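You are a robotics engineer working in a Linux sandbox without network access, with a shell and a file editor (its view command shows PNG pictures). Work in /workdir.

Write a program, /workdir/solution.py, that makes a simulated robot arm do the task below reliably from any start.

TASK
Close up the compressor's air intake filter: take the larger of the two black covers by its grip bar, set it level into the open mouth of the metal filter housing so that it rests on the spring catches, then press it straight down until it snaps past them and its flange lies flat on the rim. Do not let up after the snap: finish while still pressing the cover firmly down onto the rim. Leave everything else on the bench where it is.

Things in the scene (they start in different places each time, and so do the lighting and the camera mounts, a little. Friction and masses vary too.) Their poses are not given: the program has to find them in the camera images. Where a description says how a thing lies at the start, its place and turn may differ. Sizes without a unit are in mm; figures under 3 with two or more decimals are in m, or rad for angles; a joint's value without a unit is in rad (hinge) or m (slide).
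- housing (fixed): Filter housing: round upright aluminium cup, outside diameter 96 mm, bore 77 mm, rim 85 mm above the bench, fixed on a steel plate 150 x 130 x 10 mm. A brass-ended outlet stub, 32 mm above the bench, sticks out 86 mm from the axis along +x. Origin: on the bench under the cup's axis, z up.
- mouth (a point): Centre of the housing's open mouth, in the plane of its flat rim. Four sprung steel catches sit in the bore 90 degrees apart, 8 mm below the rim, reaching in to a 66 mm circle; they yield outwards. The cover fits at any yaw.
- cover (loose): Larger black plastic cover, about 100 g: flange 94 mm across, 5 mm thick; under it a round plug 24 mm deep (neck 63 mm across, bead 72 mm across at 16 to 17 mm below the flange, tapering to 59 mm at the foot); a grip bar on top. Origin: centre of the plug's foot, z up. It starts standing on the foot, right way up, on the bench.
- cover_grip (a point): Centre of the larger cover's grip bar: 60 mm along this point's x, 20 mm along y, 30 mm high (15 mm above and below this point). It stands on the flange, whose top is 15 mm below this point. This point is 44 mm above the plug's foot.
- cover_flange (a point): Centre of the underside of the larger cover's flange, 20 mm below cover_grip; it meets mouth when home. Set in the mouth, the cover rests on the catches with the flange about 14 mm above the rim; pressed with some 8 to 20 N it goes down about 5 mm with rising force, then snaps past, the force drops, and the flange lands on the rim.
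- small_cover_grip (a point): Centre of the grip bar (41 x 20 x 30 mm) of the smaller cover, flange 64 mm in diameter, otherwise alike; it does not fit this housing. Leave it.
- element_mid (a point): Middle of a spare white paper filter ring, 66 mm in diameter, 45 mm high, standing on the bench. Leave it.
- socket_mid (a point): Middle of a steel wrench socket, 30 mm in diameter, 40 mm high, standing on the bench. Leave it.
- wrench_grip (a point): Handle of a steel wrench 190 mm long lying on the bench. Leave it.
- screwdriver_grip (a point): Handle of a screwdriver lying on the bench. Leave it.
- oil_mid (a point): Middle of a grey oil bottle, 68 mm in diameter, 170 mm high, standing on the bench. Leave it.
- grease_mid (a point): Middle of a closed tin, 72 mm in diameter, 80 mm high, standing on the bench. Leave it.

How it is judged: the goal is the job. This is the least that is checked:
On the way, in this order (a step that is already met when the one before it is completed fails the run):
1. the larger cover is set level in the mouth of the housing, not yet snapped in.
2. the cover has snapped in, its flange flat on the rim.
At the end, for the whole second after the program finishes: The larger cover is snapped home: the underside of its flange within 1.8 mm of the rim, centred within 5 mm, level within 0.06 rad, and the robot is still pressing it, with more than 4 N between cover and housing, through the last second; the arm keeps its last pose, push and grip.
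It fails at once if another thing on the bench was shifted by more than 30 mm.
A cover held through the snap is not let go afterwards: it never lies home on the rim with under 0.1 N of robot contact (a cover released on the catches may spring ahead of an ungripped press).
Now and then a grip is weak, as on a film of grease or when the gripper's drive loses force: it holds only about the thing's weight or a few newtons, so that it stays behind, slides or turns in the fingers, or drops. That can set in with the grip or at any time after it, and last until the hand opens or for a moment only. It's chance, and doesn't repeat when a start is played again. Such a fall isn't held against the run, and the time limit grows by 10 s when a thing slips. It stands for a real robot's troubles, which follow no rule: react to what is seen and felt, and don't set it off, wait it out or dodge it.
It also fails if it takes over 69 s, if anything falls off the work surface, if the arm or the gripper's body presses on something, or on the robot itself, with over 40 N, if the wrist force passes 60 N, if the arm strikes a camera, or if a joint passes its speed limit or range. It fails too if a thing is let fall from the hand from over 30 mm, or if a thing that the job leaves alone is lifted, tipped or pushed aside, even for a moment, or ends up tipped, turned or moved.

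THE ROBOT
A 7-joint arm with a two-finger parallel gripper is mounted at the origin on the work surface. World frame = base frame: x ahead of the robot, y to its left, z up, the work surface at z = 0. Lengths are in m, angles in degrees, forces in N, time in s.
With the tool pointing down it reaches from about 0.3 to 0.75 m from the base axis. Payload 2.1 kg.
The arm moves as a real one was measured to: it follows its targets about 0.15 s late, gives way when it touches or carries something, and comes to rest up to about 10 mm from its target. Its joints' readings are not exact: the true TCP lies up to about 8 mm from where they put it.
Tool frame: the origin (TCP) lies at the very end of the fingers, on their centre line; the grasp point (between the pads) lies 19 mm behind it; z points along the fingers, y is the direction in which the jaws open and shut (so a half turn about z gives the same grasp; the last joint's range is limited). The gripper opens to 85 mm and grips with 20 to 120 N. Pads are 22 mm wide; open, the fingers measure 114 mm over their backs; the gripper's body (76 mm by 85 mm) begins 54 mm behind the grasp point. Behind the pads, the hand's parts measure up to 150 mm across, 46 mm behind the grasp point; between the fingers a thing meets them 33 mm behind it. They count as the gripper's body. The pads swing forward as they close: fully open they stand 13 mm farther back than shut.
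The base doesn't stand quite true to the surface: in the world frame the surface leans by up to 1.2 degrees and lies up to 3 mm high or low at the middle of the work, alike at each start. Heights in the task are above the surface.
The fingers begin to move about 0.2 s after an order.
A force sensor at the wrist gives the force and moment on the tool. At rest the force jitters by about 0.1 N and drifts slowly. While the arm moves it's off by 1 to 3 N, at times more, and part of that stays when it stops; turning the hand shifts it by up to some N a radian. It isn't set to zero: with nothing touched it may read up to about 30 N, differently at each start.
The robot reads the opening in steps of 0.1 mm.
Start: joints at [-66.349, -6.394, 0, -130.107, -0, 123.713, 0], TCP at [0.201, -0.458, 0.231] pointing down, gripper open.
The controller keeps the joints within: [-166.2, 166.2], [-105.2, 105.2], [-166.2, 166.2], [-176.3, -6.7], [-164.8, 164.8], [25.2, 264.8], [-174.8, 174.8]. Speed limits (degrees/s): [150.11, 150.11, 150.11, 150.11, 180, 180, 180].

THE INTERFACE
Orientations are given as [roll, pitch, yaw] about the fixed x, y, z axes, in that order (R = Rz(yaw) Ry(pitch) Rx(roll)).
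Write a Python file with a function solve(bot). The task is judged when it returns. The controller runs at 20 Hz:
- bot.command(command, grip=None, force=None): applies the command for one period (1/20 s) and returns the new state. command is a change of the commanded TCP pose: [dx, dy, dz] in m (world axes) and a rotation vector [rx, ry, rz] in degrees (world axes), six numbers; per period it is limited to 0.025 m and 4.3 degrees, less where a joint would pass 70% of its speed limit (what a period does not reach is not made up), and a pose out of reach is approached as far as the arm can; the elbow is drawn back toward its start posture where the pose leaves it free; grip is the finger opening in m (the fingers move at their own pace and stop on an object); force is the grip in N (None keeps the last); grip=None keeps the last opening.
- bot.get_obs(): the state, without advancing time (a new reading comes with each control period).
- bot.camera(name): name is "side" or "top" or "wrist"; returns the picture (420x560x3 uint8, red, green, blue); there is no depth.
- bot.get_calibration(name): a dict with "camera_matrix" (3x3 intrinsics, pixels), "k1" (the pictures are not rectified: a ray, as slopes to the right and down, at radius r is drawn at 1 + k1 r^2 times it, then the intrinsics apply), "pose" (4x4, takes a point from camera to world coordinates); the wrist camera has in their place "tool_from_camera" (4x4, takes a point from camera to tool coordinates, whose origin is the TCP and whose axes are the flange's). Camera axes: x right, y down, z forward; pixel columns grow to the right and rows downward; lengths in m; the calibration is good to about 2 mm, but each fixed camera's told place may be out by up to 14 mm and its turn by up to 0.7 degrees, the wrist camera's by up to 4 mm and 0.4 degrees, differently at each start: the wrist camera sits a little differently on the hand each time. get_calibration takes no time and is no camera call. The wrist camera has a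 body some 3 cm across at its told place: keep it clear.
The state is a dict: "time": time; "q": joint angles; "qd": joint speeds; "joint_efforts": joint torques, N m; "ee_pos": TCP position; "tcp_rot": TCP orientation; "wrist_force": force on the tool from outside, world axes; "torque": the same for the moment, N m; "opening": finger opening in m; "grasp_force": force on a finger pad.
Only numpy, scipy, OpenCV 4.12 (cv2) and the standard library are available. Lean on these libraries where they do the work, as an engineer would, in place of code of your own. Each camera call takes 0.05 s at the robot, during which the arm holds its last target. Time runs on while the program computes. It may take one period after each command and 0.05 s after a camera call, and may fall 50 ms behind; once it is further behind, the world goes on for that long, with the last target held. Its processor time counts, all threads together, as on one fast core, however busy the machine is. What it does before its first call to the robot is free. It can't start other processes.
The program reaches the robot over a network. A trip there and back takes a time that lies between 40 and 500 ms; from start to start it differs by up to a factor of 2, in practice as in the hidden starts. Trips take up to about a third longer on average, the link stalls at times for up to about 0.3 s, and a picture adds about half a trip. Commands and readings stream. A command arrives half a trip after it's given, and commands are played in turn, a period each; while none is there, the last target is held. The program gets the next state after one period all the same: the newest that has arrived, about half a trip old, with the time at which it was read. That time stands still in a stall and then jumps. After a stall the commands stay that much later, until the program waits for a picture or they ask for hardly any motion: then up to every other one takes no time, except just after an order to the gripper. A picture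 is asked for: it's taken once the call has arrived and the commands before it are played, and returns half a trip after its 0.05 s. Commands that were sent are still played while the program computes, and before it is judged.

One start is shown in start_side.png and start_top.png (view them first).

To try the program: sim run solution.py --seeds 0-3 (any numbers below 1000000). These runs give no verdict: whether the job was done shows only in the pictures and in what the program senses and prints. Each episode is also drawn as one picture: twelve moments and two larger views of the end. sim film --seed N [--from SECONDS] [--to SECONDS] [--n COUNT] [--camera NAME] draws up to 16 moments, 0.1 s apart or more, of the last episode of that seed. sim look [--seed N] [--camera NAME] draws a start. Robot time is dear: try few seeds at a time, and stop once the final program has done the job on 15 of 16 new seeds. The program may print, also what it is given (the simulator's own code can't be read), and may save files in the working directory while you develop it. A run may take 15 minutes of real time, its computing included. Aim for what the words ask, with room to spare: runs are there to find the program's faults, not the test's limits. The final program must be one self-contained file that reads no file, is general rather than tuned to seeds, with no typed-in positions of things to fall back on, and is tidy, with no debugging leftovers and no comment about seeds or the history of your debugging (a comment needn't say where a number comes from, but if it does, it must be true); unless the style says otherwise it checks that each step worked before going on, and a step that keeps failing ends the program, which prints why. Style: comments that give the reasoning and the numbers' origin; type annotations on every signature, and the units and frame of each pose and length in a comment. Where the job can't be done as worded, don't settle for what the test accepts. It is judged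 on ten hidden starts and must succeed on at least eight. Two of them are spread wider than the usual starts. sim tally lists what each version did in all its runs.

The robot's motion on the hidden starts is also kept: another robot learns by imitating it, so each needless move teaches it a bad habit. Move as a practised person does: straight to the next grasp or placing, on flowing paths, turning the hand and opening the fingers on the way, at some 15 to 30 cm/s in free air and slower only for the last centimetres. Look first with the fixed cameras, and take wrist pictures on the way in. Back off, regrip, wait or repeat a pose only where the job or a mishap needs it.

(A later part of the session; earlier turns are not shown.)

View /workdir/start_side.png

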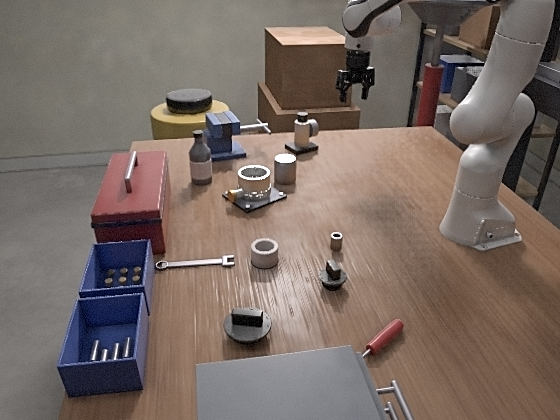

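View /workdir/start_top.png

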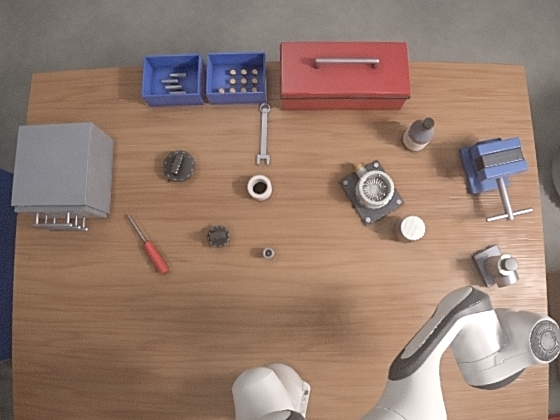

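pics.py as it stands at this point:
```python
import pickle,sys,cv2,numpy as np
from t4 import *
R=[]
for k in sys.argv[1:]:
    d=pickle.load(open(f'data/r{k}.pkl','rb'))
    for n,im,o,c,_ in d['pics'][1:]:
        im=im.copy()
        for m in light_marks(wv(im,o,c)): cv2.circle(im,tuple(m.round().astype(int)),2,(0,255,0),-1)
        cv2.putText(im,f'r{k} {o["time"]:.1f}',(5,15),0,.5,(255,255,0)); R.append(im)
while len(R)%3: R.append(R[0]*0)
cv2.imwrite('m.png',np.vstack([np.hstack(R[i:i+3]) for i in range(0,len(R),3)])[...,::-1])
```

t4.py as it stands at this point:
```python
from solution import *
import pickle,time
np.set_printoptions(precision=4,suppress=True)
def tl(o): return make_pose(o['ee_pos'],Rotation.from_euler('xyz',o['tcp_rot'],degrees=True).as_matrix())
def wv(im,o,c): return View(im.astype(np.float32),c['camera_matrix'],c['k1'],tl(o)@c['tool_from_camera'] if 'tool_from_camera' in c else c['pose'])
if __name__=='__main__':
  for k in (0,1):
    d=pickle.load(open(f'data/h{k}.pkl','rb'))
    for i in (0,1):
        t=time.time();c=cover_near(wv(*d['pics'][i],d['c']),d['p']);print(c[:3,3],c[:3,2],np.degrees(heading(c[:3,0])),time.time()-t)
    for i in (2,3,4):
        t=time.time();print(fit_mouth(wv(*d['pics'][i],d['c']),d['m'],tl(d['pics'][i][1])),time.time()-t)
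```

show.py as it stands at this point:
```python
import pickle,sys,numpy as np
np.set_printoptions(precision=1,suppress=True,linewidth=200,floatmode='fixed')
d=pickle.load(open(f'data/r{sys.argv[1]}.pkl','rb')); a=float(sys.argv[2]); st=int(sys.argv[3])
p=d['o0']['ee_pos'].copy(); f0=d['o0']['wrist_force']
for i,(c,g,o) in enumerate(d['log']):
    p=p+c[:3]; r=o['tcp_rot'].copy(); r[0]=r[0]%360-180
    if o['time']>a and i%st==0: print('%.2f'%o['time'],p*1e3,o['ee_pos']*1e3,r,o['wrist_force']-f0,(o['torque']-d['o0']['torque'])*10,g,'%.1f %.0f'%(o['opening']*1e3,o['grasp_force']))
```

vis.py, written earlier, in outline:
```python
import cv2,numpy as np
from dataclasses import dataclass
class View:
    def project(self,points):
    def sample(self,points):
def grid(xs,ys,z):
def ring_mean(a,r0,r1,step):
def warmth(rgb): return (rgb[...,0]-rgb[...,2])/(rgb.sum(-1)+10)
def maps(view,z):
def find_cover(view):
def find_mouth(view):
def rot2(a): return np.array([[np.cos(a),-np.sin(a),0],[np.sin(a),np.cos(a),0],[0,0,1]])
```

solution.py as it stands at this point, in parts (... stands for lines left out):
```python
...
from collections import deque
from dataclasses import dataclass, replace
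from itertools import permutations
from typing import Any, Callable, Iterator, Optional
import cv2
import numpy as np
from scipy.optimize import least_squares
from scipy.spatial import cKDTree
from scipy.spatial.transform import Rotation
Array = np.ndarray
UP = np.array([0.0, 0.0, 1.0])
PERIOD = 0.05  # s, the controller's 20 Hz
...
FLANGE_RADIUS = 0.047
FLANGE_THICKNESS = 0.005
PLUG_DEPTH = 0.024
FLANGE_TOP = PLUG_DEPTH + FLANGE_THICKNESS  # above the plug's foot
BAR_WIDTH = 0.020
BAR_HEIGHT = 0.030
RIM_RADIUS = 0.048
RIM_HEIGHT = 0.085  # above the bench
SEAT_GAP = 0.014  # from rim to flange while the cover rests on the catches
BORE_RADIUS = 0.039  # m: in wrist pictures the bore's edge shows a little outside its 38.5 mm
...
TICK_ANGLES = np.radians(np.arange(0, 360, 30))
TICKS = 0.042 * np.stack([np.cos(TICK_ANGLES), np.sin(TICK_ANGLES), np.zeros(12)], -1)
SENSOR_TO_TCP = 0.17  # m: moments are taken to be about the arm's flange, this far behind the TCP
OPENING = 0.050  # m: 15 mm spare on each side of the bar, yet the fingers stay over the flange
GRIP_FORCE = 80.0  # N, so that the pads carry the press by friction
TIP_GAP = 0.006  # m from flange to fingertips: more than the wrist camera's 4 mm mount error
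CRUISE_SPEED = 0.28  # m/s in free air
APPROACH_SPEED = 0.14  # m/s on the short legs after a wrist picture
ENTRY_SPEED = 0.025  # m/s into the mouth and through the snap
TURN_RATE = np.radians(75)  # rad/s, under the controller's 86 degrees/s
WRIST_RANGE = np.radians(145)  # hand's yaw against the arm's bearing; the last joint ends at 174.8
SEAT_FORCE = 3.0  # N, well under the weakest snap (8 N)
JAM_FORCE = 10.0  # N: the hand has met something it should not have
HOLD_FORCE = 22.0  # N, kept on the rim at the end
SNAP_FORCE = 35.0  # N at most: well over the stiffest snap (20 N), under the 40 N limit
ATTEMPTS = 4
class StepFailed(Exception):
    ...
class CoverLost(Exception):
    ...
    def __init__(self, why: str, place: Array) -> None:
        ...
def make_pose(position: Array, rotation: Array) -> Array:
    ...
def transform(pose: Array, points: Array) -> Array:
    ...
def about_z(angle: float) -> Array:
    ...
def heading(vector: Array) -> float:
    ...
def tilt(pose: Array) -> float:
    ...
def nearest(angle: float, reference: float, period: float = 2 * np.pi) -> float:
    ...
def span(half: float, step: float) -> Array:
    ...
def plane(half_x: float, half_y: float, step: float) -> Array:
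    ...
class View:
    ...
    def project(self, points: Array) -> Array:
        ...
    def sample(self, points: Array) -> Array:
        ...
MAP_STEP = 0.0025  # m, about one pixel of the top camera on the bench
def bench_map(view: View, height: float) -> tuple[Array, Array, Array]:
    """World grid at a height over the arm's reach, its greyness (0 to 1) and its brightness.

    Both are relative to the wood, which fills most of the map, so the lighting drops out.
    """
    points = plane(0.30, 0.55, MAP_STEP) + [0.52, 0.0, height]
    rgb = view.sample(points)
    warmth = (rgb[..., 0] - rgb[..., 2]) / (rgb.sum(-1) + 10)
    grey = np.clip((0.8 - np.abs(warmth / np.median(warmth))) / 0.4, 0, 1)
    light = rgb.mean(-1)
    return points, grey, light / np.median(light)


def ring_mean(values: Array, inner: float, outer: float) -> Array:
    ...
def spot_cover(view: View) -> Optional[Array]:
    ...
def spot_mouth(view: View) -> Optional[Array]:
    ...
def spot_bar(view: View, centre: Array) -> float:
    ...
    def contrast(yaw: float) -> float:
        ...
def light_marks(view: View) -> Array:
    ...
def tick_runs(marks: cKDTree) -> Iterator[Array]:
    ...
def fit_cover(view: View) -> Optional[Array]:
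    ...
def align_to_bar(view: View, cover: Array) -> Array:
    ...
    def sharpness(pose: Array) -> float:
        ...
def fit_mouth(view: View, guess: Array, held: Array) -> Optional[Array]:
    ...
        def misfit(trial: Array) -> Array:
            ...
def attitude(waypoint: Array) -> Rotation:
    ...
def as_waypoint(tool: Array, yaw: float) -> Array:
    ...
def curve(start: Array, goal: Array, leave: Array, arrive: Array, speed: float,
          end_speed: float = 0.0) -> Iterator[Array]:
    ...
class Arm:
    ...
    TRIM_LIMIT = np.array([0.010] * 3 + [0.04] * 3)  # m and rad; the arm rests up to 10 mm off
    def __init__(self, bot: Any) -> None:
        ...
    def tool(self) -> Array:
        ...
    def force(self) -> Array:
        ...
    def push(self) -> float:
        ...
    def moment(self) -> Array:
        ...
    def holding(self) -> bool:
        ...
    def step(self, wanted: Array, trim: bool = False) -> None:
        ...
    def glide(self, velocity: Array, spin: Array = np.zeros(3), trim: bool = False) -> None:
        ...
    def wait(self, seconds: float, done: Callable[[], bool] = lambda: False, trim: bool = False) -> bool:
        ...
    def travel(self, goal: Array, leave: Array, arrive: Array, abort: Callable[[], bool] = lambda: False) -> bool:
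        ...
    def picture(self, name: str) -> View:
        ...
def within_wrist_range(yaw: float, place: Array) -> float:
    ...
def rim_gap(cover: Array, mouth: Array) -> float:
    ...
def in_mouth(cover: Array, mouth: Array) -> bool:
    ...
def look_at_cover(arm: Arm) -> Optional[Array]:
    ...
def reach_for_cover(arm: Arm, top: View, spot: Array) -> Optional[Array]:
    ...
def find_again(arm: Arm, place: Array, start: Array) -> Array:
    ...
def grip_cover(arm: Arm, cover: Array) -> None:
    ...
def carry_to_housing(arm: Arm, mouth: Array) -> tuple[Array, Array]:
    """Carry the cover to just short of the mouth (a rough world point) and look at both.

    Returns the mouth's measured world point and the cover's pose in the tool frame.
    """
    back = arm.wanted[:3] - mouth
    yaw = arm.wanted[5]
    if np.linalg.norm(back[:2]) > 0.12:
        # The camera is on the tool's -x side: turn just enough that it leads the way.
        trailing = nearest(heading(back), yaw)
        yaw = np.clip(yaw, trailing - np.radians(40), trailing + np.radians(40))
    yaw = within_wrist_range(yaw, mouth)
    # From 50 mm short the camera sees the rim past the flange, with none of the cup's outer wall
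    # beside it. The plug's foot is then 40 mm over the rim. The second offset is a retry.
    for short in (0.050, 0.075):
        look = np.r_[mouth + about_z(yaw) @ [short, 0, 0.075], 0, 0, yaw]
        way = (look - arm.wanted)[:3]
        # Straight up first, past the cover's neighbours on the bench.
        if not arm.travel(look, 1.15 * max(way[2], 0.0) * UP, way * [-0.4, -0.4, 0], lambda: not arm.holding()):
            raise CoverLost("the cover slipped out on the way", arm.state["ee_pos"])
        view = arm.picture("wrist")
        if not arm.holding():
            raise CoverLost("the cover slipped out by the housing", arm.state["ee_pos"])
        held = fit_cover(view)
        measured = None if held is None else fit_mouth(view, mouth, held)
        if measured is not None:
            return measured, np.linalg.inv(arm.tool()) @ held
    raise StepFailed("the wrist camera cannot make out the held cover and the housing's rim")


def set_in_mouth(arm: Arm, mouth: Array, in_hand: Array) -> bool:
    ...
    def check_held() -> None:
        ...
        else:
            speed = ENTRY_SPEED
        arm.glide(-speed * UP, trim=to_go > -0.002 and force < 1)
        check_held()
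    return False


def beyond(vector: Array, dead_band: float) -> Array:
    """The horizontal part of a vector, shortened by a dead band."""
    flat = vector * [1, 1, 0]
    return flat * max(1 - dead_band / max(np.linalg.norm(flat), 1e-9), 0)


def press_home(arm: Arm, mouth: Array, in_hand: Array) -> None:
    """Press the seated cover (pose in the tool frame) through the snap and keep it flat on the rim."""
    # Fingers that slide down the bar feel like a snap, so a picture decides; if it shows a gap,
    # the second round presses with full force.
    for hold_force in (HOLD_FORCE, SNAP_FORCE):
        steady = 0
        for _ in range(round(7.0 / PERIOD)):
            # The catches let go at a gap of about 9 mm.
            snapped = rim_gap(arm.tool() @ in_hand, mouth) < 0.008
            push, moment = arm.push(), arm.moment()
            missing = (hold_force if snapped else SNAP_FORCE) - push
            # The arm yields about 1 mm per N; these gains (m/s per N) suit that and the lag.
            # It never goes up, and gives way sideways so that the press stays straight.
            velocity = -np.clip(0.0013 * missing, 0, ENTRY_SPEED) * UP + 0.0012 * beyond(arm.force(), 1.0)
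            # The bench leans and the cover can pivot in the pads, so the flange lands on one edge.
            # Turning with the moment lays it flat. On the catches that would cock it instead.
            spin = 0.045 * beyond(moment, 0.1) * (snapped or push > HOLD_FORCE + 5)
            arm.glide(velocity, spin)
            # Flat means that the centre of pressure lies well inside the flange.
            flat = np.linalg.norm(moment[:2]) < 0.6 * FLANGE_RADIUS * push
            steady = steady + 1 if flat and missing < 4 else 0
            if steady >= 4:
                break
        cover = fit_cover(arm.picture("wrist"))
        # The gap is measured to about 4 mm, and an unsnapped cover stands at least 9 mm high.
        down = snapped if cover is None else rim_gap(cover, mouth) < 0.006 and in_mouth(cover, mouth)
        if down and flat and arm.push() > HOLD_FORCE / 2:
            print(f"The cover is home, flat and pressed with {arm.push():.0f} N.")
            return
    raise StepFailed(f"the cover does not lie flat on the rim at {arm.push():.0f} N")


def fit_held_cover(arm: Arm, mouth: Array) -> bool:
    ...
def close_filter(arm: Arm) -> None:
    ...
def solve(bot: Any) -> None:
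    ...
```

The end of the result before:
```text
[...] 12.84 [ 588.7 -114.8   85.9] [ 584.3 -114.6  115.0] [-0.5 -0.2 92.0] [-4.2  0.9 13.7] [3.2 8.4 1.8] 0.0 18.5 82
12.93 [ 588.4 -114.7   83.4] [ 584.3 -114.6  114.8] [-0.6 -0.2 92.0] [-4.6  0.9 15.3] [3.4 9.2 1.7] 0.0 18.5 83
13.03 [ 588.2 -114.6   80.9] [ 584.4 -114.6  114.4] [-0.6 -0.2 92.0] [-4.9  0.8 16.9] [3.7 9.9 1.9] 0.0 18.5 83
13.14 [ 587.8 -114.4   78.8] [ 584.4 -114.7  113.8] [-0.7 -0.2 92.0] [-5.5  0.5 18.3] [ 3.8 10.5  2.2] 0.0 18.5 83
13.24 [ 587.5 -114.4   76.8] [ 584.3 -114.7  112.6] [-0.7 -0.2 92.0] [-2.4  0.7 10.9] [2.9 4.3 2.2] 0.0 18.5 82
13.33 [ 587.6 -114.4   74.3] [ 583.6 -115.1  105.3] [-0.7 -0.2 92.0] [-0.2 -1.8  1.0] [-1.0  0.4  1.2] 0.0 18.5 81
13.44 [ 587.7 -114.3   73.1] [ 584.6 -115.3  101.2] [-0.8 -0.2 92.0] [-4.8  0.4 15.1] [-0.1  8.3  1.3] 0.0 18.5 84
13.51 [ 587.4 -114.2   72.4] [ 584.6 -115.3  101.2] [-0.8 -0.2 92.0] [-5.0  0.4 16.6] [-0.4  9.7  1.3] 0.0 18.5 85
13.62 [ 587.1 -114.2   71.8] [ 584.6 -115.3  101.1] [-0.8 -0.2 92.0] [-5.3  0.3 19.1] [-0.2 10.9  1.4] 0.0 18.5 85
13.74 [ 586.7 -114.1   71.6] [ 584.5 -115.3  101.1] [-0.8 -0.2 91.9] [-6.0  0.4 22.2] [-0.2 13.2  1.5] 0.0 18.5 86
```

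```bash
cd /workdir; cat > inj.py <<'E'
_cmd=_Rec.command
def _inj(s,c,grip=None,force=None):
    if not hasattr(s,'t0'): s.t0=None
    if s.t0 is None and grip==0 and s.log and s.log[-1][2]['grasp_force']>20 and len(s.pics)>=NP: s.t0=len(s.log)
    if s.t0 is not None and grip==0 and A<=len(s.log)-s.t0<B: grip=0.0235
    return _cmd(s,c,grip,force)
_Rec.command=_inj
E
mk(){ cat solution.py wrap.py inj.py > $1; echo "NP,A,B=$2" >> $1; }
mk d1.py 2,0,18; mk d2.py 2,18,28; mk d3.py 3,14,24
(sim run d1.py --seeds 9; sim run d2.py --seeds 10; sim run d3.py --seeds 11) | grep -v "1 run"; python3 pics.py 12 13 14
```

View /workdir/m.png

```text
seed 9: ran (23.91 s, 0.39 s of it while the program computed)
  peaks (forces smoothed over 0.04 s; joint_speed as a share of its limit): {'wrist_N': 27.46, 'joint_speed': 0.36}
  printed:
    Mishap: the cover slipped out on the way.
    The cover is home, flat and pressed with 23 N.
    rec 12
seed 9 drawn, picture: /workdir/pics/film_17_9.png
seed 10: ran (16.53 s, 0.23 s of it while the program computed)
  peaks (forces smoothed over 0.04 s; joint_speed as a share of its limit): {'wrist_N': 7.82, 'joint_speed': 0.25}
  printed:
    Mishap: the cover slipped out on the way.
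    Stopped: the cover is nowhere to be seen the right way up.
    rec 13
seed 10 drawn, picture: /workdir/pics/film_18_10.png
seed 11: ran (20.88 s, 0.37 s of it while the program computed)
  peaks (forces smoothed over 0.04 s; joint_speed as a share of its limit): {'wrist_N': 30.31, 'joint_speed': 0.26}
  printed:
    Mishap: the cover slipped out over the housing.
    The cover is home, flat and pressed with 22 N.
    rec 14
seed 11 drawn, picture: /workdir/pics/film_19_11.png
```

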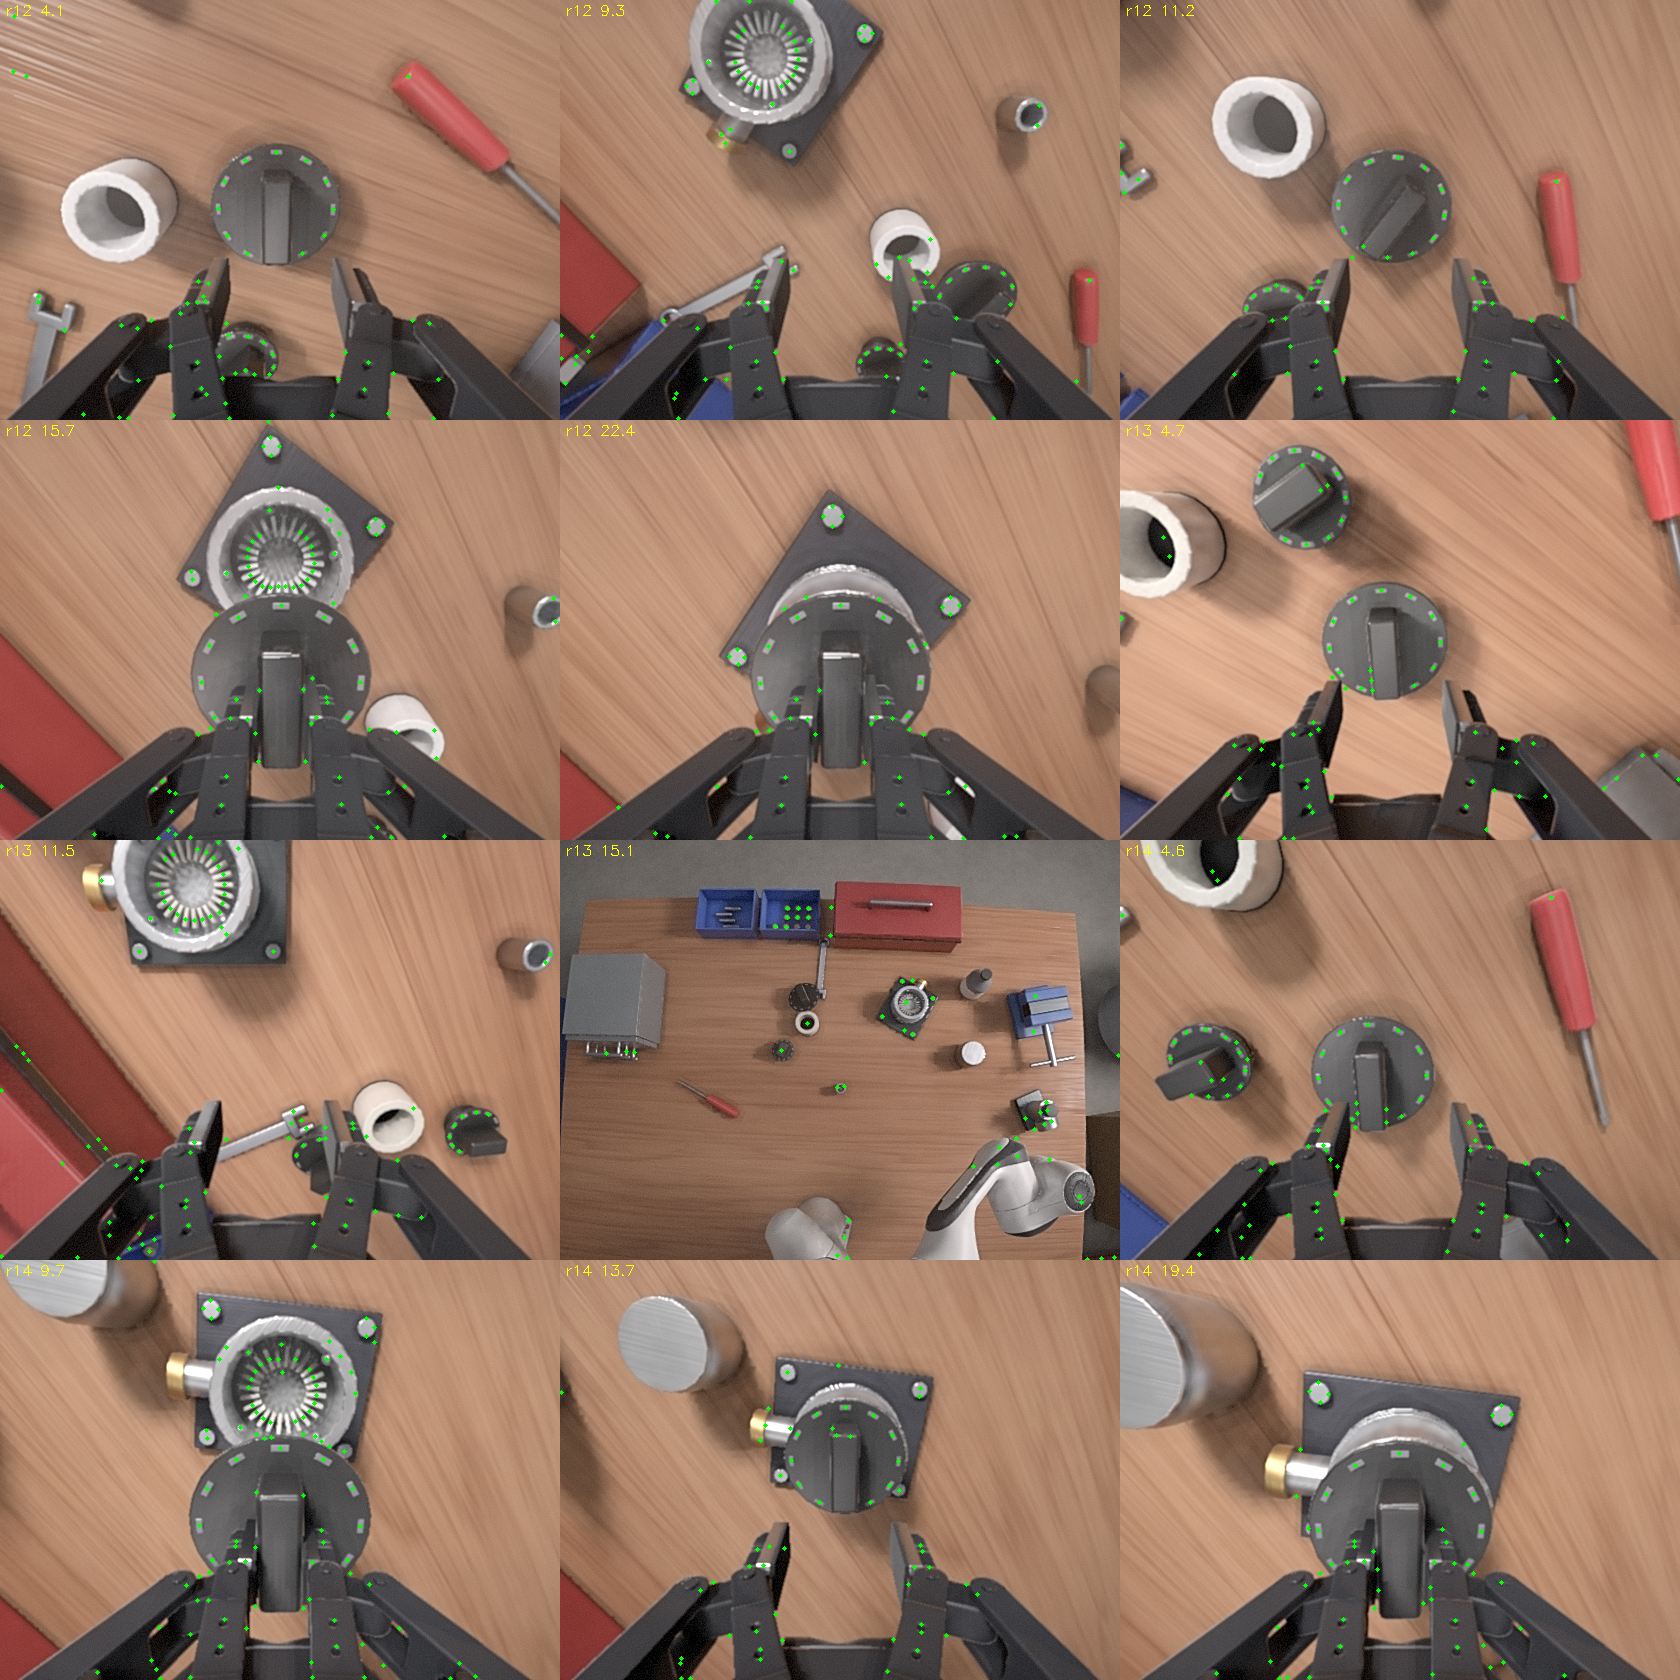

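```bash
cd /workdir; cat > t6.py <<'E'
from t4 import *
d=pickle.load(open('data/r13.pkl','rb'))
n,im,o,c,_=d['pics'][-1]; v=wv(im,o,c)
points, grey, light = bench_map(v, FLANGE_TOP)
black = grey * np.clip((1.15 - light) / 0.3, 0, 1)
filled = np.minimum(ring_mean(black, 0, 0.034), ring_mean(black, 0.034, 0.045))
score = filled - ring_mean(grey, 0.050, 0.060); print(score.max(),points.reshape(-1,3)[score.argmax()])
f=lambda a:cv2.cvtColor(cv2.resize((np.clip(a,0,1)*255).astype(np.uint8)[::-1,::-1][20:130,130:250],(600,550)),cv2.COLOR_GRAY2BGR)
cv2.imwrite('m.png',np.hstack([cv2.resize(np.clip(v.sample(points)*1.7,0,255).astype(np.uint8)[::-1,::-1,::-1][20:130,130:250],(600,550),interpolation=cv2.INTER_CUBIC),f(grey),f(score)]))
E
python3 t6.py; python3 show.py 13 6.4 2 | head -24 | cut -c1-55,105-
```

View /workdir/m.png

```text
0.28177452 [ 0.6925 -0.4625  0.029 ]
6.44 [557.8 217.8  28.5] [547.6 213.4  32.1] [ 0.5  1.3 0
6.55 [558.2 218.1  28.6] [548.6 213.5  32.4] [ 0.3  1.2 0
6.62 [558.5 218.3  28.7] [549.1 213.6  32.2] [ 0.1  1.2 0
6.72 [558.7 218.5  28.7] [549.7 213.6  31.9] [-0.1  1.1 0
6.83 [558.9 218.7  28.8] [550.6 213.6  31.4] [-0.3  1.0 0
6.94 [558.9 218.9  29.0] [551.6 213.8  31.1] [-0.5  0.9 3
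7.05 [558.8 219.1  29.2] [553.4 215.2  32.4] [-0.8  0.6 79
7.15 [558.1 218.7  30.0] [553.9 215.0  32.1] [-0.9  0.6 81
7.24 [557.4 218.3  33.8] [554.1 215.0  32.1] [-0.9  0.6 81
7.34 [556.9 217.5  42.8] [554.4 215.2  32.1] [-0.8  0.5 81
7.43 [557.1 214.5  58.0] [554.7 215.2  32.1] [-0.8  0.5 81
7.55 [558.6 206.7  78.0] [555.0 215.3  32.1] [-0.8  0.4 81
7.64 [562.0 191.6  99.0] [555.1 215.4  32.1] [-0.8  0.4 81
7.71 [567.1 170.4 116.5] [555.2 215.3  32.1] [-0.7  0.4 81
7.83 [573.0 146.1 129.5] [555.2 215.3  32.4] [-0.7  0.3 80
7.89 [579.3 120.4 139.0] [555.6 215.3  33.1] [-0.6  0.3 80
8.04 [585.8  94.0 145.9] [562.1 215.1  45.7] [-0.9 -0.88.8 80
8.13 [592.5  67.2 150.9] [567.2 210.6  63.0] [-1.2 -1.38.8 80
8.21 [599.3  40.2 154.5] [570.8 201.8  81.0] [-1.5 -1.48.8 80
8.31 [606.1  13.1 157.0] [575.7 181.7 105.3] [-1.8 -1.3 80
8.44 [613.0 -14.0 158.6] [582.4 144.9 129.0] [-1.9 -0.98.8 80
8.50 [619.8 -41.2 159.6] [585.0 128.0 135.0] [-1.9 -0.8 80
8.63 [626.7 -68.4 160.1] [590.6  91.1 142.1] [-1.8 -0.5 0
8.75 [633.7 -95.5 160.2] [597.2  60.2 147.0] [-1.9 -0.4 0
```

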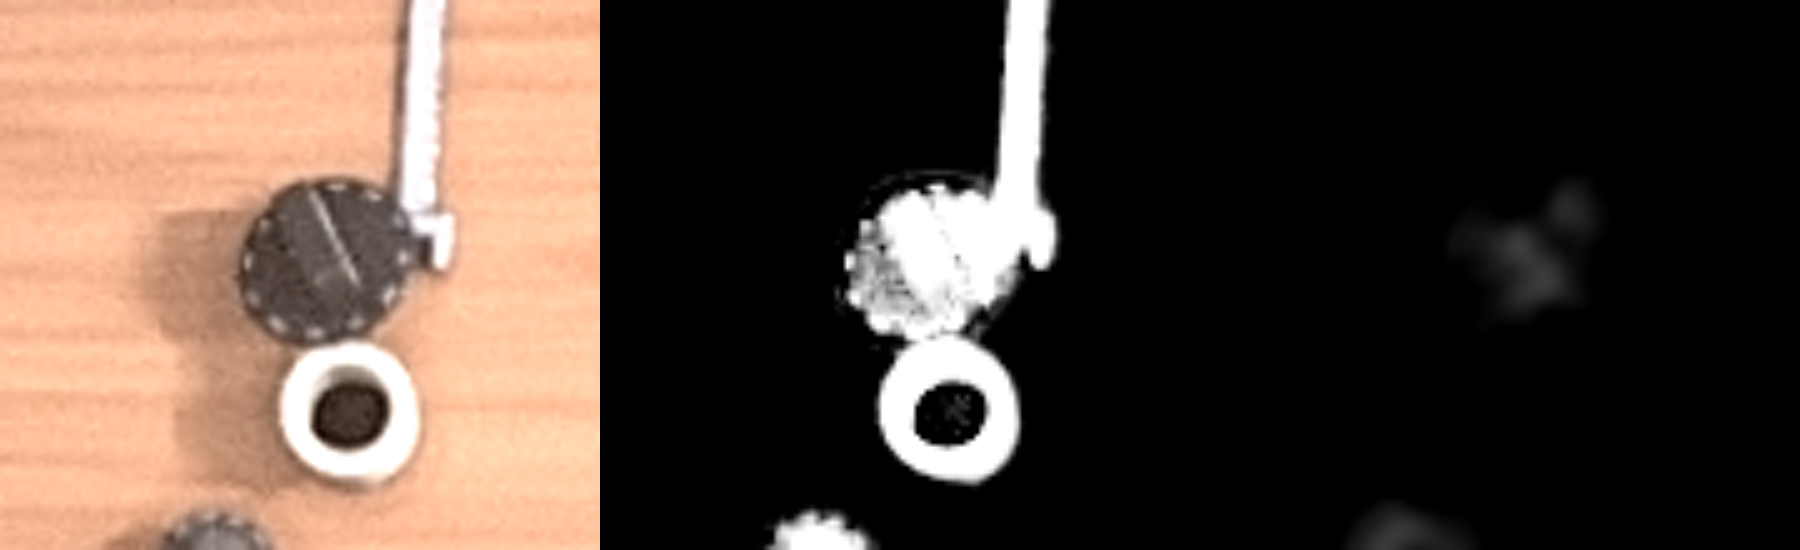

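```bash
cd /workdir; cat > t7.py <<'E'
from t4 import *
d=pickle.load(open('data/r13.pkl','rb'))
n,im,o,c,_=d['pics'][-1]; vf=wv(im,o,c)
c=pickle.load(open('data/g0.pkl','rb'))['ctop']
V=[View(cv2.imread(f'looks/top_{s}.png')[...,::-1].astype(np.float32),c['camera_matrix'],c['k1'],c['pose']) for s in range(48)]
def sc(view,a,b,mode):
    points = plane(0.30, 0.55, MAP_STEP) + [0.52, 0.0, .029]
    rgb = view.sample(points)
    w = (rgb[..., 0] - rgb[..., 2]) / (rgb.sum(-1) + 10); w=np.abs(w/np.median(w)); light=rgb.mean(-1); light/=np.median(light)
    grey=np.clip((a-w)/b,0,1); black=grey*np.clip((1.15-light)/.3,0,1)
    filled = np.minimum(ring_mean(black, 0, 0.034), ring_mean(black, 0.034, 0.045))
    s=filled-ring_mean({0:grey,1:black,2:grey*(light<1.35)}[mode],.05,.06); p=points.reshape(-1,3)[s.argmax()]
    return s.max(), s[np.linalg.norm(points-p,axis=-1)>.05].max(),p
for a,b,m in ((.8,.4,0),(.8,.4,1),(.9,.3,0),(.9,.3,1),(.9,.3,2),(.85,.25,2),(.95,.3,2)):
    r=np.array([sc(v,a,b,m)[:2] for v in V]); print(a,b,m,r[:,0].min(),r[:,1].max(),sc(vf,a,b,m))
E
python3 t7.py
```

```text
0.8 0.4 0 0.6617579 0.33518994 (np.float32(0.28177452), np.float32(0.2401784), array([ 0.6925, -0.4625,  0.029 ]))
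0.8 0.4 1 0.6617789 0.45918265 (np.float32(0.4548925), np.float32(0.38069892), array([0.645 , 0.0625, 0.029 ]))
0.9 0.3 0 0.857666 0.36053753 (np.float32(0.3603026), np.float32(0.26807234), array([0.6425, 0.0625, 0.029 ]))
0.9 0.3 1 0.86002 0.50891024 (np.float32(0.5975909), np.float32(0.3987772), array([0.6425, 0.06  , 0.029 ]))
0.9 0.3 2 0.857666 0.37215182 (np.float32(0.4959542), np.float32(0.26807234), array([0.6425, 0.06  , 0.029 ]))
0.85 0.25 2 0.84194183 0.36918598 (np.float32(0.48667884), np.float32(0.26552105), array([0.6425, 0.06  , 0.029 ]))
0.95 0.3 2 0.7802408 0.40488786 (np.float32(0.5074668), np.float32(0.28528833), array([0.6425, 0.06  , 0.029 ]))
```

```bash
cd /workdir; python3 - <<'E'
s=open('solution.py').read()
def rep(a,b):
    global s
    assert s.count(a)==1,a
    s=s.replace(a,b)
rep("(0.8 - np.abs(warmth / np.median(warmth))) / 0.4","(0.9 - np.abs(warmth / np.median(warmth))) / 0.3")
rep("    score = filled - ring_mean(grey, 0.050, 0.060)\n    # In sample pictures the cover scored over 0.65 and everything else under 0.35.",
"    score = filled - ring_mean(grey * (light < 1.35), 0.050, 0.060)  # bright neighbours do not count\n    # In sample pictures the upright cover scored over 0.85 and everything else under 0.38.")
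rep('''            raise CoverLost("the cover slipped out on the way", arm.state["ee_pos"])
''','''            # It fell before the fingers could close, so it lies up to 70 mm back along the way.
            behind = (mouth + back - arm.state["ee_pos"]) * [1, 1, 0]
            place = arm.state["ee_pos"] + behind - beyond(behind, 0.07)
            raise CoverLost("the cover slipped out on the way", place)
''')
a=s.index("def beyond"); b=s.index("def press_home"); f=s[a:b]; s=s[:a]+s[b:]
rep("def span(",f.replace("dead_band","length").replace("shortened by a dead band","shortened by a length, but not past zero")+"def span(")
open('solution.py','w').write(s)
E
cat > t8.py <<'E'
from t4 import *
c=pickle.load(open('data/g0.pkl','rb'))['ctop']; r=[]
import vis
for s in range(48):
    v=View(cv2.imread(f'looks/top_{s}.png')[...,::-1].astype(np.float32),c['camera_matrix'],c['k1'],c['pose'])
    points, grey, light = bench_map(v, RIM_HEIGHT)
    light = np.minimum(light, 1.6)
    sc = (ring_mean(light * grey, 0.039, 0.047) - ring_mean(light, 0.052, 0.062))* ring_mean(grey, 0, 0.060)
    m=spot_mouth(v); p=spot_cover(v)
    r.append((sc.max(),sc[np.linalg.norm(points-m,axis=-1)>.05].max(),np.linalg.norm(m-vis.find_mouth(v)[0]),np.linalg.norm(p-vis.find_cover(v)[0]),abs(np.degrees(nearest(spot_bar(v,p)-vis.coarse_yaw(v,p)[0],0,np.pi)))))
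print(np.min(r,0),np.max(r,0))
E
python3 t8.py
mk(){ cat solution.py wrap.py inj.py > $1; echo "NP,A,B=$2" >> $1; }
mk d2.py 2,18,25; sim run d2.py --seeds 10 | grep -v "1 run";  python3 pics.py 15
```

View /workdir/m.png

```text
[0.6171 0.0657 0.     0.     0.    ] [0.9551 0.2501 0.0035 0.0035 0.    ]
seed 10: ran (16.62 s, 0.15 s of it while the program computed)
  peaks (forces smoothed over 0.04 s; joint_speed as a share of its limit): {'wrist_N': 7.84, 'joint_speed': 0.25}
  printed:
    Mishap: the cover slipped out on the way.
    Stopped: the cover is nowhere to be seen the right way up.
    rec 15
seed 10 drawn, picture: /workdir/pics/film_20_10.png
```

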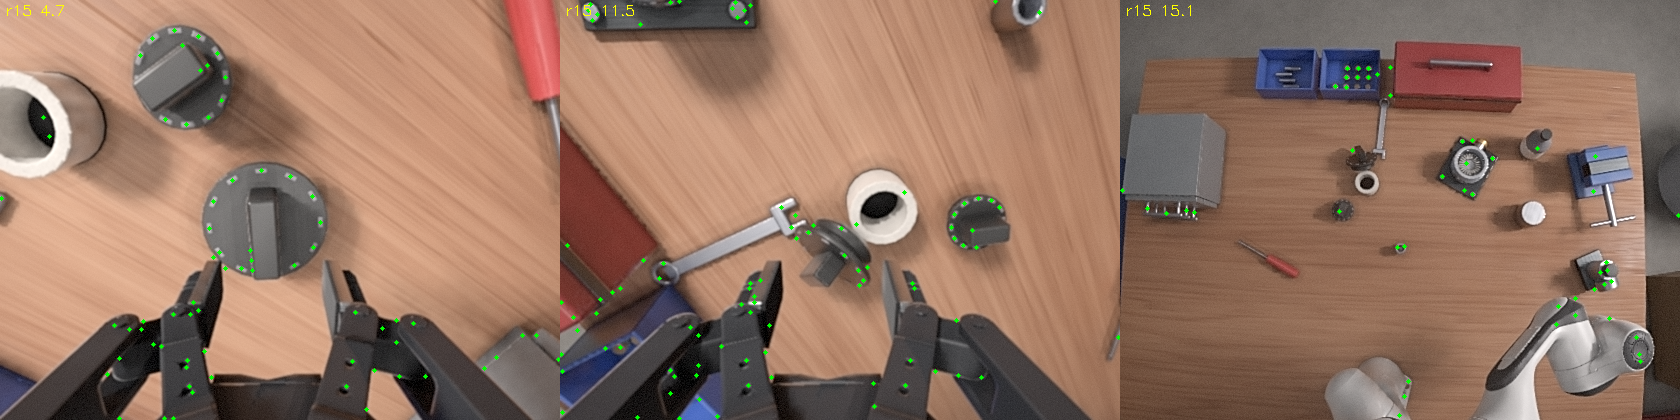

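```bash
cd /workdir; mk(){ cat solution.py wrap.py inj.py > $1; echo "NP,A,B=$2" >> $1; }
mk d2.py 2,17,24; mk d3.py 3,6,13; (sim run d2.py --seeds 12; sim run d3.py --seeds 13) | grep -v "1 run";  python3 pics.py 16 17
```

View /workdir/m.png

```text
seed 12: ran (26.36 s, 0.22 s of it while the program computed)
  peaks (forces smoothed over 0.04 s; joint_speed as a share of its limit): {'wrist_N': 22.37, 'joint_speed': 0.42}
  printed:
    Mishap: the cover slipped out on the way.
    The cover is home, flat and pressed with 23 N.
    rec 16
seed 12 drawn, picture: /workdir/pics/film_21_12.png
seed 13: ran (22.31 s, 0.35 s of it while the program computed)
  peaks (forces smoothed over 0.04 s; joint_speed as a share of its limit): {'wrist_N': 23.95, 'joint_speed': 0.57}
  printed:
    Mishap: the cover slipped out over the housing.
    The cover is home, flat and pressed with 24 N.
    rec 17
seed 13 drawn, picture: /workdir/pics/film_22_13.png
```

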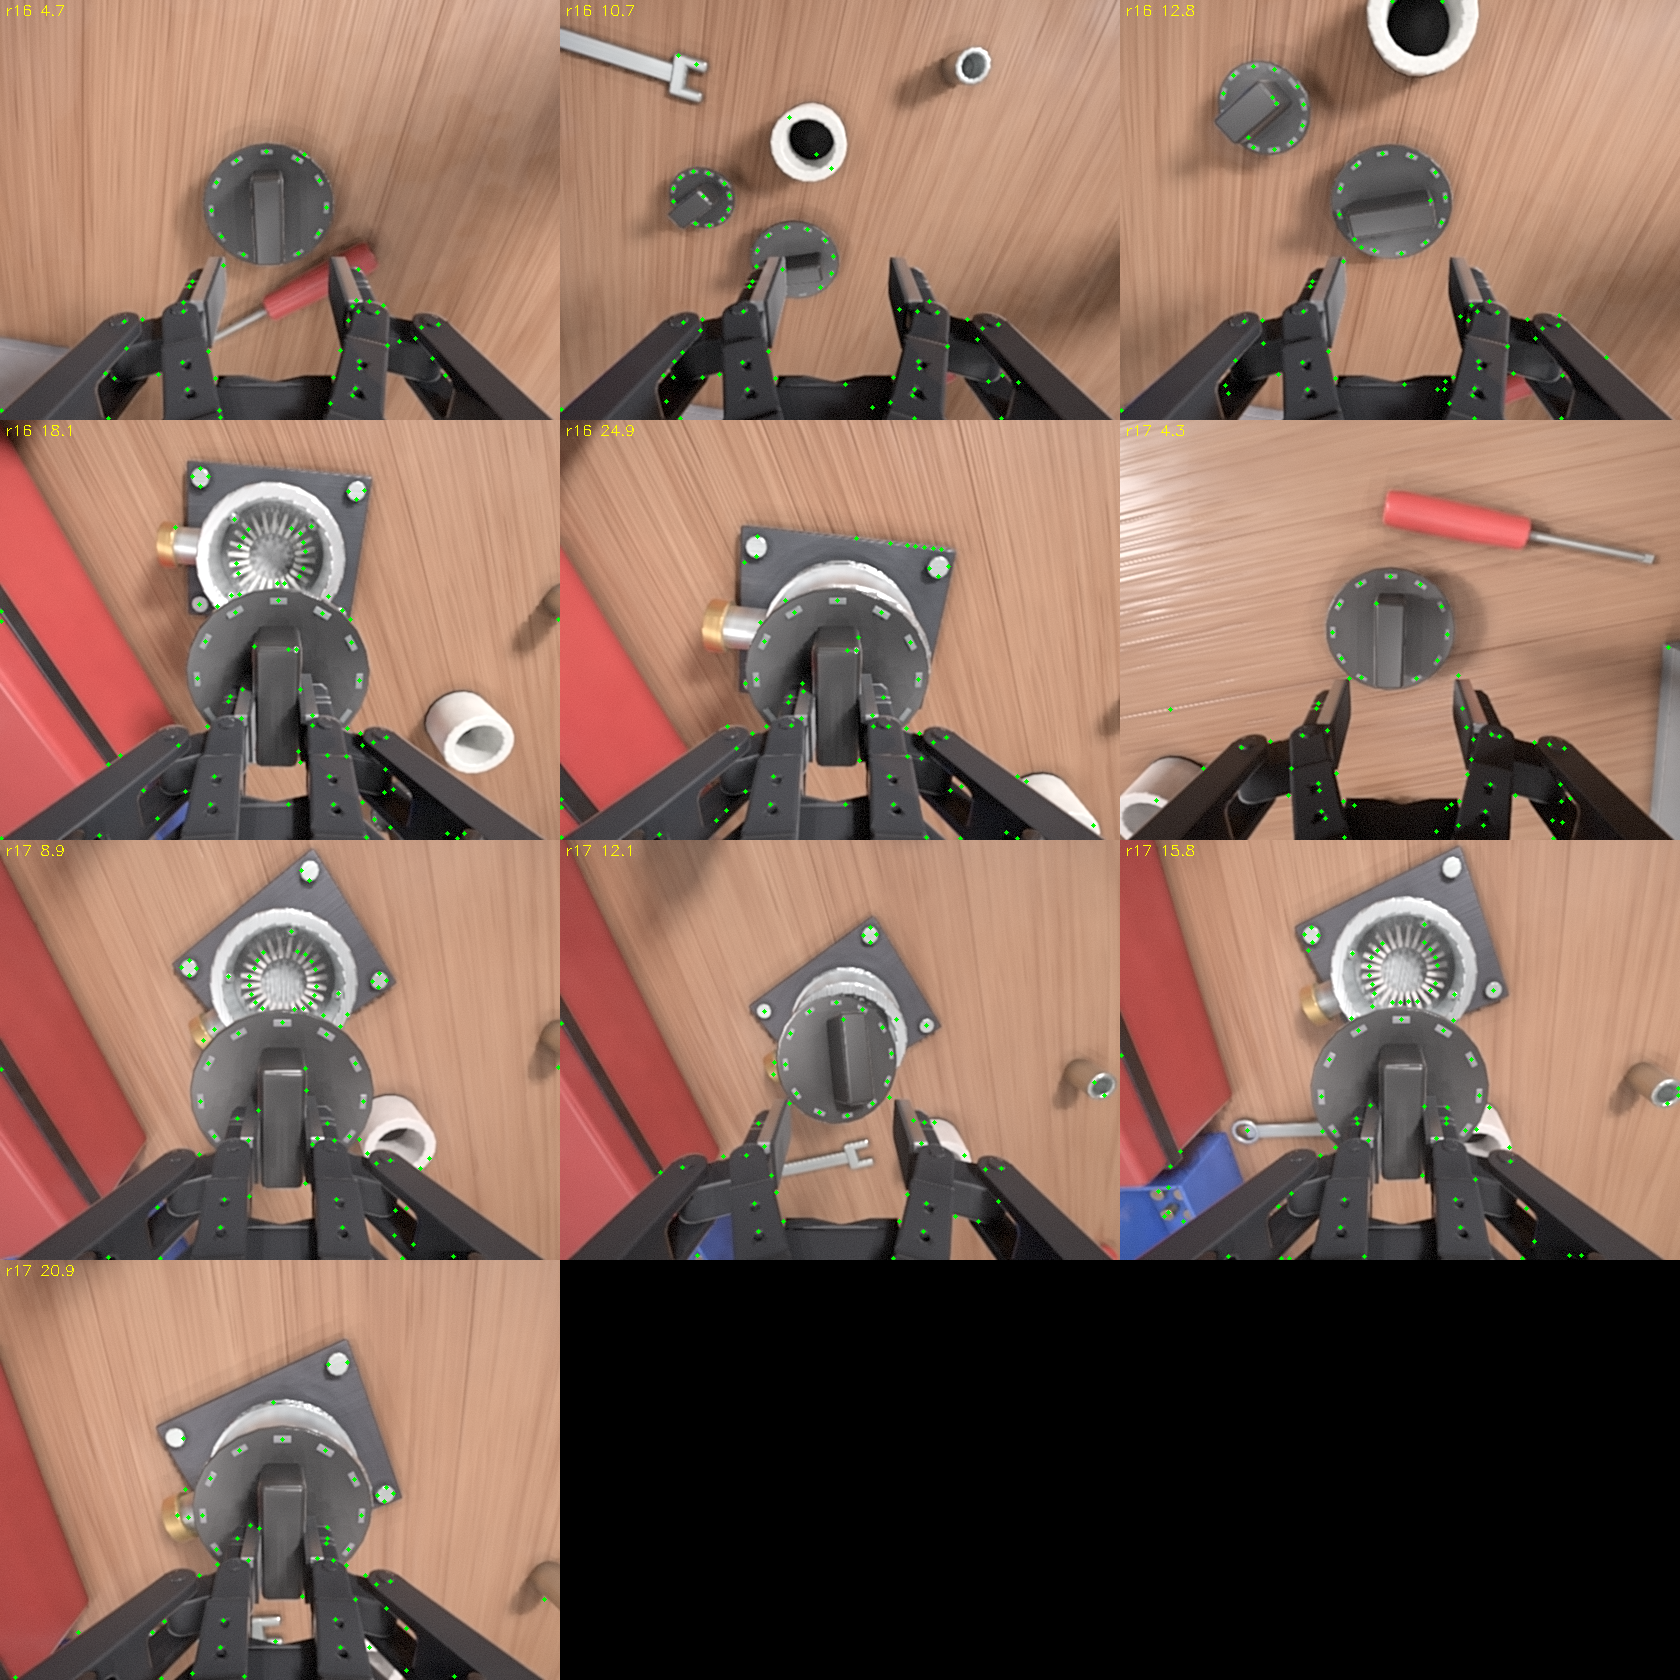

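```bash
cd /workdir; python3 ana.py 12 14 16 17 | grep -A1 END;  python3 show.py 16 18.2 3
```

```text
 22.4 tilt 1.1 inhand [ 0.7 -1.5  6.5] 0.7 END off [ 1.4  0.2 -0.6] F [-5.2 -0.2 22.9] cop [ 1.4 -4.9] minGrip 0
   on catches 1.20s, <5N 0.45s, tilt max 0.8, snap 16.3 N, rim-edge force 1.4, min after 1.4
--
 19.4 tilt 1.7 inhand [ 3.2 -1.   2.8] 1.4 END off [ 1.9  0.2 -0.4] F [-1.2  0.1 22.8] cop [-5.6 -1.8] minGrip 4
   on catches 0.10s, <5N 0.10s, tilt max 1.8, snap 0.3 N, rim-edge force 19.4, min after -0.2
--
 24.9 tilt 1.5 inhand [-2.2  0.1  5. ] 0.4 END off [ 1.6  0.1 -2.2] F [-3.1 -1.4 23.4] cop [-3.   1.3] minGrip 0
   on catches 1.20s, <5N 0.35s, tilt max 1.4, snap 15.5 N, rim-edge force 0.8, min after 1.1
--
 20.9 tilt 1.3 inhand [-2.2 -2.3  9. ] 1.1 END off [ 1.7  2.2 -1.2] F [-4.7  2.7 23.9] cop [-8.9 10.9] minGrip 0
   on catches 0.95s, <5N 0.10s, tilt max 1.4, snap 15.9 N, rim-edge force 4.6, min after 4.8
18.23 [ 654.5 -102.8  159.9] [ 653.3 -104.6  158.1] [-1.1  0.6 67.6] [ 0.6 -0.2 -1.1] [-0.9 -0.3 -7.0] 0.0 18.5 79
18.41 [ 653.1 -108.0  159.4] [ 653.3 -104.5  158.1] [-1.1  0.6 67.6] [ 0.7 -0.1 -1.1] [-0.8 -0.4 -7.1] 0.0 18.5 79
18.55 [ 649.5 -121.2  158.0] [ 653.3 -104.3  158.1] [-1.1  0.6 67.6] [ 0.4 -0.1 -1.2] [-0.7 -0.4 -6.9] 0.0 18.5 79
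18.68 [ 644.8 -138.4  156.2] [ 653.1 -104.4  158.3] [-1.0  0.5 67.6] [ 0.6 -0.1 -1.2] [-0.5 -0.4 -7.0] 0.0 18.5 79
18.85 [ 641.3 -151.3  151.6] [ 651.6 -109.4  158.3] [-0.8  0.5 67.8] [ 1.2  1.0 -0.9] [-0.3 -0.6 -7.1] 0.0 18.5 79
18.99 [ 640.5 -154.1  146.2] [ 648.5 -121.8  157.3] [-0.6  0.6 67.8] [ 0.9  0.8 -1.3] [-0.3 -0.5 -7.1] 0.0 18.5 79
19.16 [ 640.5 -154.2  142.8] [ 643.2 -143.2  155.1] [-0.4  0.6 67.9] [-0.1  0.0 -0.8] [-1.2 -0.4 -7.1] 0.0 18.5 79
19.31 [ 640.5 -154.2  139.0] [ 638.7 -157.9  151.3] [-0.0  0.7 68.1] [ 0.6 -0.9 -0.8] [-2.2 -0.3 -7.0] 0.0 18.5 79
19.45 [ 640.8 -153.5  135.3] [ 636.6 -159.3  145.4] [ 0.5  0.6 68.3] [ 0.7 -0.5 -0.9] [-1.4 -0.4 -6.9] 0.0 18.5 79
19.61 [ 641.3 -152.9  131.5] [ 636.3 -155.7  141.2] [ 0.9  0.5 68.6] [ 0.8  0.3 -1.4] [-0.7 -0.9 -7.0] 0.0 18.5 79
19.76 [ 642.0 -152.8  128.0] [ 635.7 -155.6  139.0] [ 1.1  0.4 68.7] [ 0.8 -0.5 -1.1] [-1.1 -0.7 -6.9] 0.0 18.5 79
19.91 [ 642.8 -152.6  125.8] [ 634.8 -155.8  136.2] [ 1.4  0.3 68.7] [ 0.9 -0.4 -1.2] [-1.4 -0.8 -6.9] 0.0 18.5 79
20.03 [ 643.7 -152.5  124.8] [ 634.0 -154.6  133.0] [ 1.7  0.3 68.8] [ 0.7  0.6 -0.7] [-1.2 -1.0 -6.8] 0.0 18.5 79
20.21 [ 644.6 -152.7  124.6] [ 634.0 -153.6  128.9] [ 1.8  0.2 68.8] [ 0.9 -0.2 -0.9] [-1.3 -0.8 -6.8] 0.0 18.5 79
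20.35 [ 645.5 -152.9  124.3] [ 635.0 -153.8  126.3] [ 1.7  0.1 68.8] [ 0.3 -0.0 -0.9] [-1.3 -0.9 -6.8] 0.0 18.5 79
20.50 [ 646.2 -153.1  122.5] [ 636.3 -153.7  125.0] [ 1.5 -0.0 68.8] [ 0.9  0.0 -1.1] [-1.4 -0.9 -6.9] 0.0 18.5 79
20.65 [ 646.7 -153.3  119.0] [ 637.5 -153.6  124.9] [ 1.3 -0.1 68.8] [ 0.7 -0.0 -1.3] [-1.3 -0.9 -7.0] 0.0 18.5 79
20.80 [ 647.1 -153.6  115.2] [ 638.5 -153.8  125.1] [ 1.1 -0.2 68.8] [ 0.7 -0.2 -1.2] [-1.2 -0.9 -6.9] 0.0 18.5 79
20.97 [ 647.1 -153.6  113.3] [ 639.6 -153.9  123.9] [ 0.9 -0.3 68.8] [ 0.7 -0.0 -0.9] [-1.2 -0.9 -6.9] 0.0 18.5 79
21.04 [ 647.1 -153.6  111.4] [ 640.1 -154.0  122.5] [ 0.9 -0.3 68.8] [ 0.5  0.2 -0.8] [-1.3 -0.9 -6.9] 0.0 18.5 79
21.26 [ 647.1 -153.6  109.6] [ 641.0 -154.3  116.5] [ 0.7 -0.4 68.8] [-0.6 -0.2  1.5] [-1.3  2.4 -6.7] 0.0 18.5 80
21.40 [ 647.1 -153.6  107.7] [ 640.6 -154.4  115.8] [ 0.7 -0.4 68.7] [-1.0  0.0  2.3] [-1.2  4.3 -6.9] 0.0 18.5 80
21.53 [ 647.0 -153.6  104.6] [ 640.6 -154.4  115.7] [ 0.7 -0.5 68.7] [-1.0 -0.2  3.3] [-1.5  4.4 -6.8] 0.0 18.5 80
21.72 [ 646.9 -153.6  100.8] [ 640.6 -154.4  115.5] [ 0.7 -0.5 68.7] [-1.5 -0.3  5.5] [-1.3  5.8 -6.6] 0.0 18.5 80
21.83 [ 646.7 -153.6   97.1] [ 640.6 -154.4  115.4] [ 0.7 -0.6 68.7] [-1.8 -0.3  6.7] [-1.1  6.4 -6.6] 0.0 18.5 80
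22.01 [ 646.4 -153.6   93.3] [ 640.7 -154.4  115.0] [ 0.6 -0.6 68.7] [-2.1 -0.2  9.7] [-0.6  7.7 -6.4] 0.0 18.5 80
22.12 [ 646.1 -153.6   89.6] [ 640.7 -154.4  114.7] [ 0.6 -0.6 68.7] [-2.7 -0.2 12.0] [-0.5  9.1 -6.1] 0.0 18.5 81
22.31 [ 645.7 -153.6   85.8] [ 640.8 -154.5  114.0] [ 0.5 -0.7 68.6] [-2.8 -0.3 14.2] [ 0.0  9.0 -6.1] 0.0 18.5 81
22.47 [ 645.4 -153.7   82.1] [ 640.4 -154.8  109.3] [ 0.4 -0.7 68.6] [ 1.4 -1.5  2.1] [-5.8 -2.0 -6.7] 0.0 18.5 80
22.61 [ 645.3 -153.7   79.6] [ 641.7 -154.6  102.5] [ 0.1 -0.7 68.7] [-6.2  2.2 16.3] [-0.4 19.9 -6.6] 0.0 18.5 82
22.75 [ 644.4 -153.5   78.7] [ 641.6 -154.4  102.4] [ 0.1 -0.8 68.7] [-4.6  1.1 17.2] [-5.4 15.7 -6.9] 0.0 18.5 82
22.88 [ 643.7 -153.3   78.1] [ 641.4 -154.4  102.2] [ 0.1 -0.7 68.7] [-3.5  1.0 18.7] [-6.2 12.6 -6.7] 0.0 18.5 82
23.06 [ 643.2 -153.2   77.8] [ 641.4 -154.3  102.1] [ 0.1 -0.8 68.7] [-3.5  0.6 20.2] [-7.6 12.5 -6.7] 0.0 18.5 83
23.19 [ 642.6 -153.1   77.7] [ 641.3 -154.4  102.1] [ 0.1 -0.7 68.7] [-3.1  0.6 20.3] [-8.2 11.1 -7.2] 0.0 18.5 83
23.30 [ 642.2 -153.0   77.6] [ 641.3 -154.3  102.0] [ 0.1 -0.6 68.9] [-2.5  0.4 20.2] [-8.4  9.5 -7.5] 0.0 18.5 83
23.46 [ 641.9 -152.9   77.5] [ 641.2 -154.3  101.9] [ 0.1 -0.4 69.1] [-2.2  0.5 19.8] [-8.4  8.0 -7.9] 0.0 18.5 83
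23.67 [ 641.6 -152.9   77.2] [ 641.1 -154.3  101.6] [ 0.1 -0.1 69.1] [-1.4  0.3 19.0] [-8.4  5.8 -8.0] 0.0 18.5 82
23.77 [ 641.4 -152.9   76.8] [ 641.1 -154.2  101.6] [ 0.0  0.0 69.1] [-1.3  0.2 18.9] [-8.3  5.1 -7.9] 0.0 18.5 82
23.93 [ 641.3 -152.8   76.5] [ 641.1 -154.3  101.4] [-0.0  0.3 69.1] [-1.4  0.2 18.9] [-8.4  4.1 -7.9] 0.0 18.6 82
24.11 [ 641.0 -152.8   76.1] [ 641.1 -154.2  101.4] [-0.1  0.6 69.1] [-1.7 -0.4 19.2] [-7.8  3.8 -7.8] 0.0 18.6 82
24.26 [ 640.8 -152.9   75.8] [ 641.1 -154.3  101.4] [-0.1  0.8 69.1] [-1.6 -0.9 19.6] [-6.9  3.8 -7.6] 0.0 18.6 83
```

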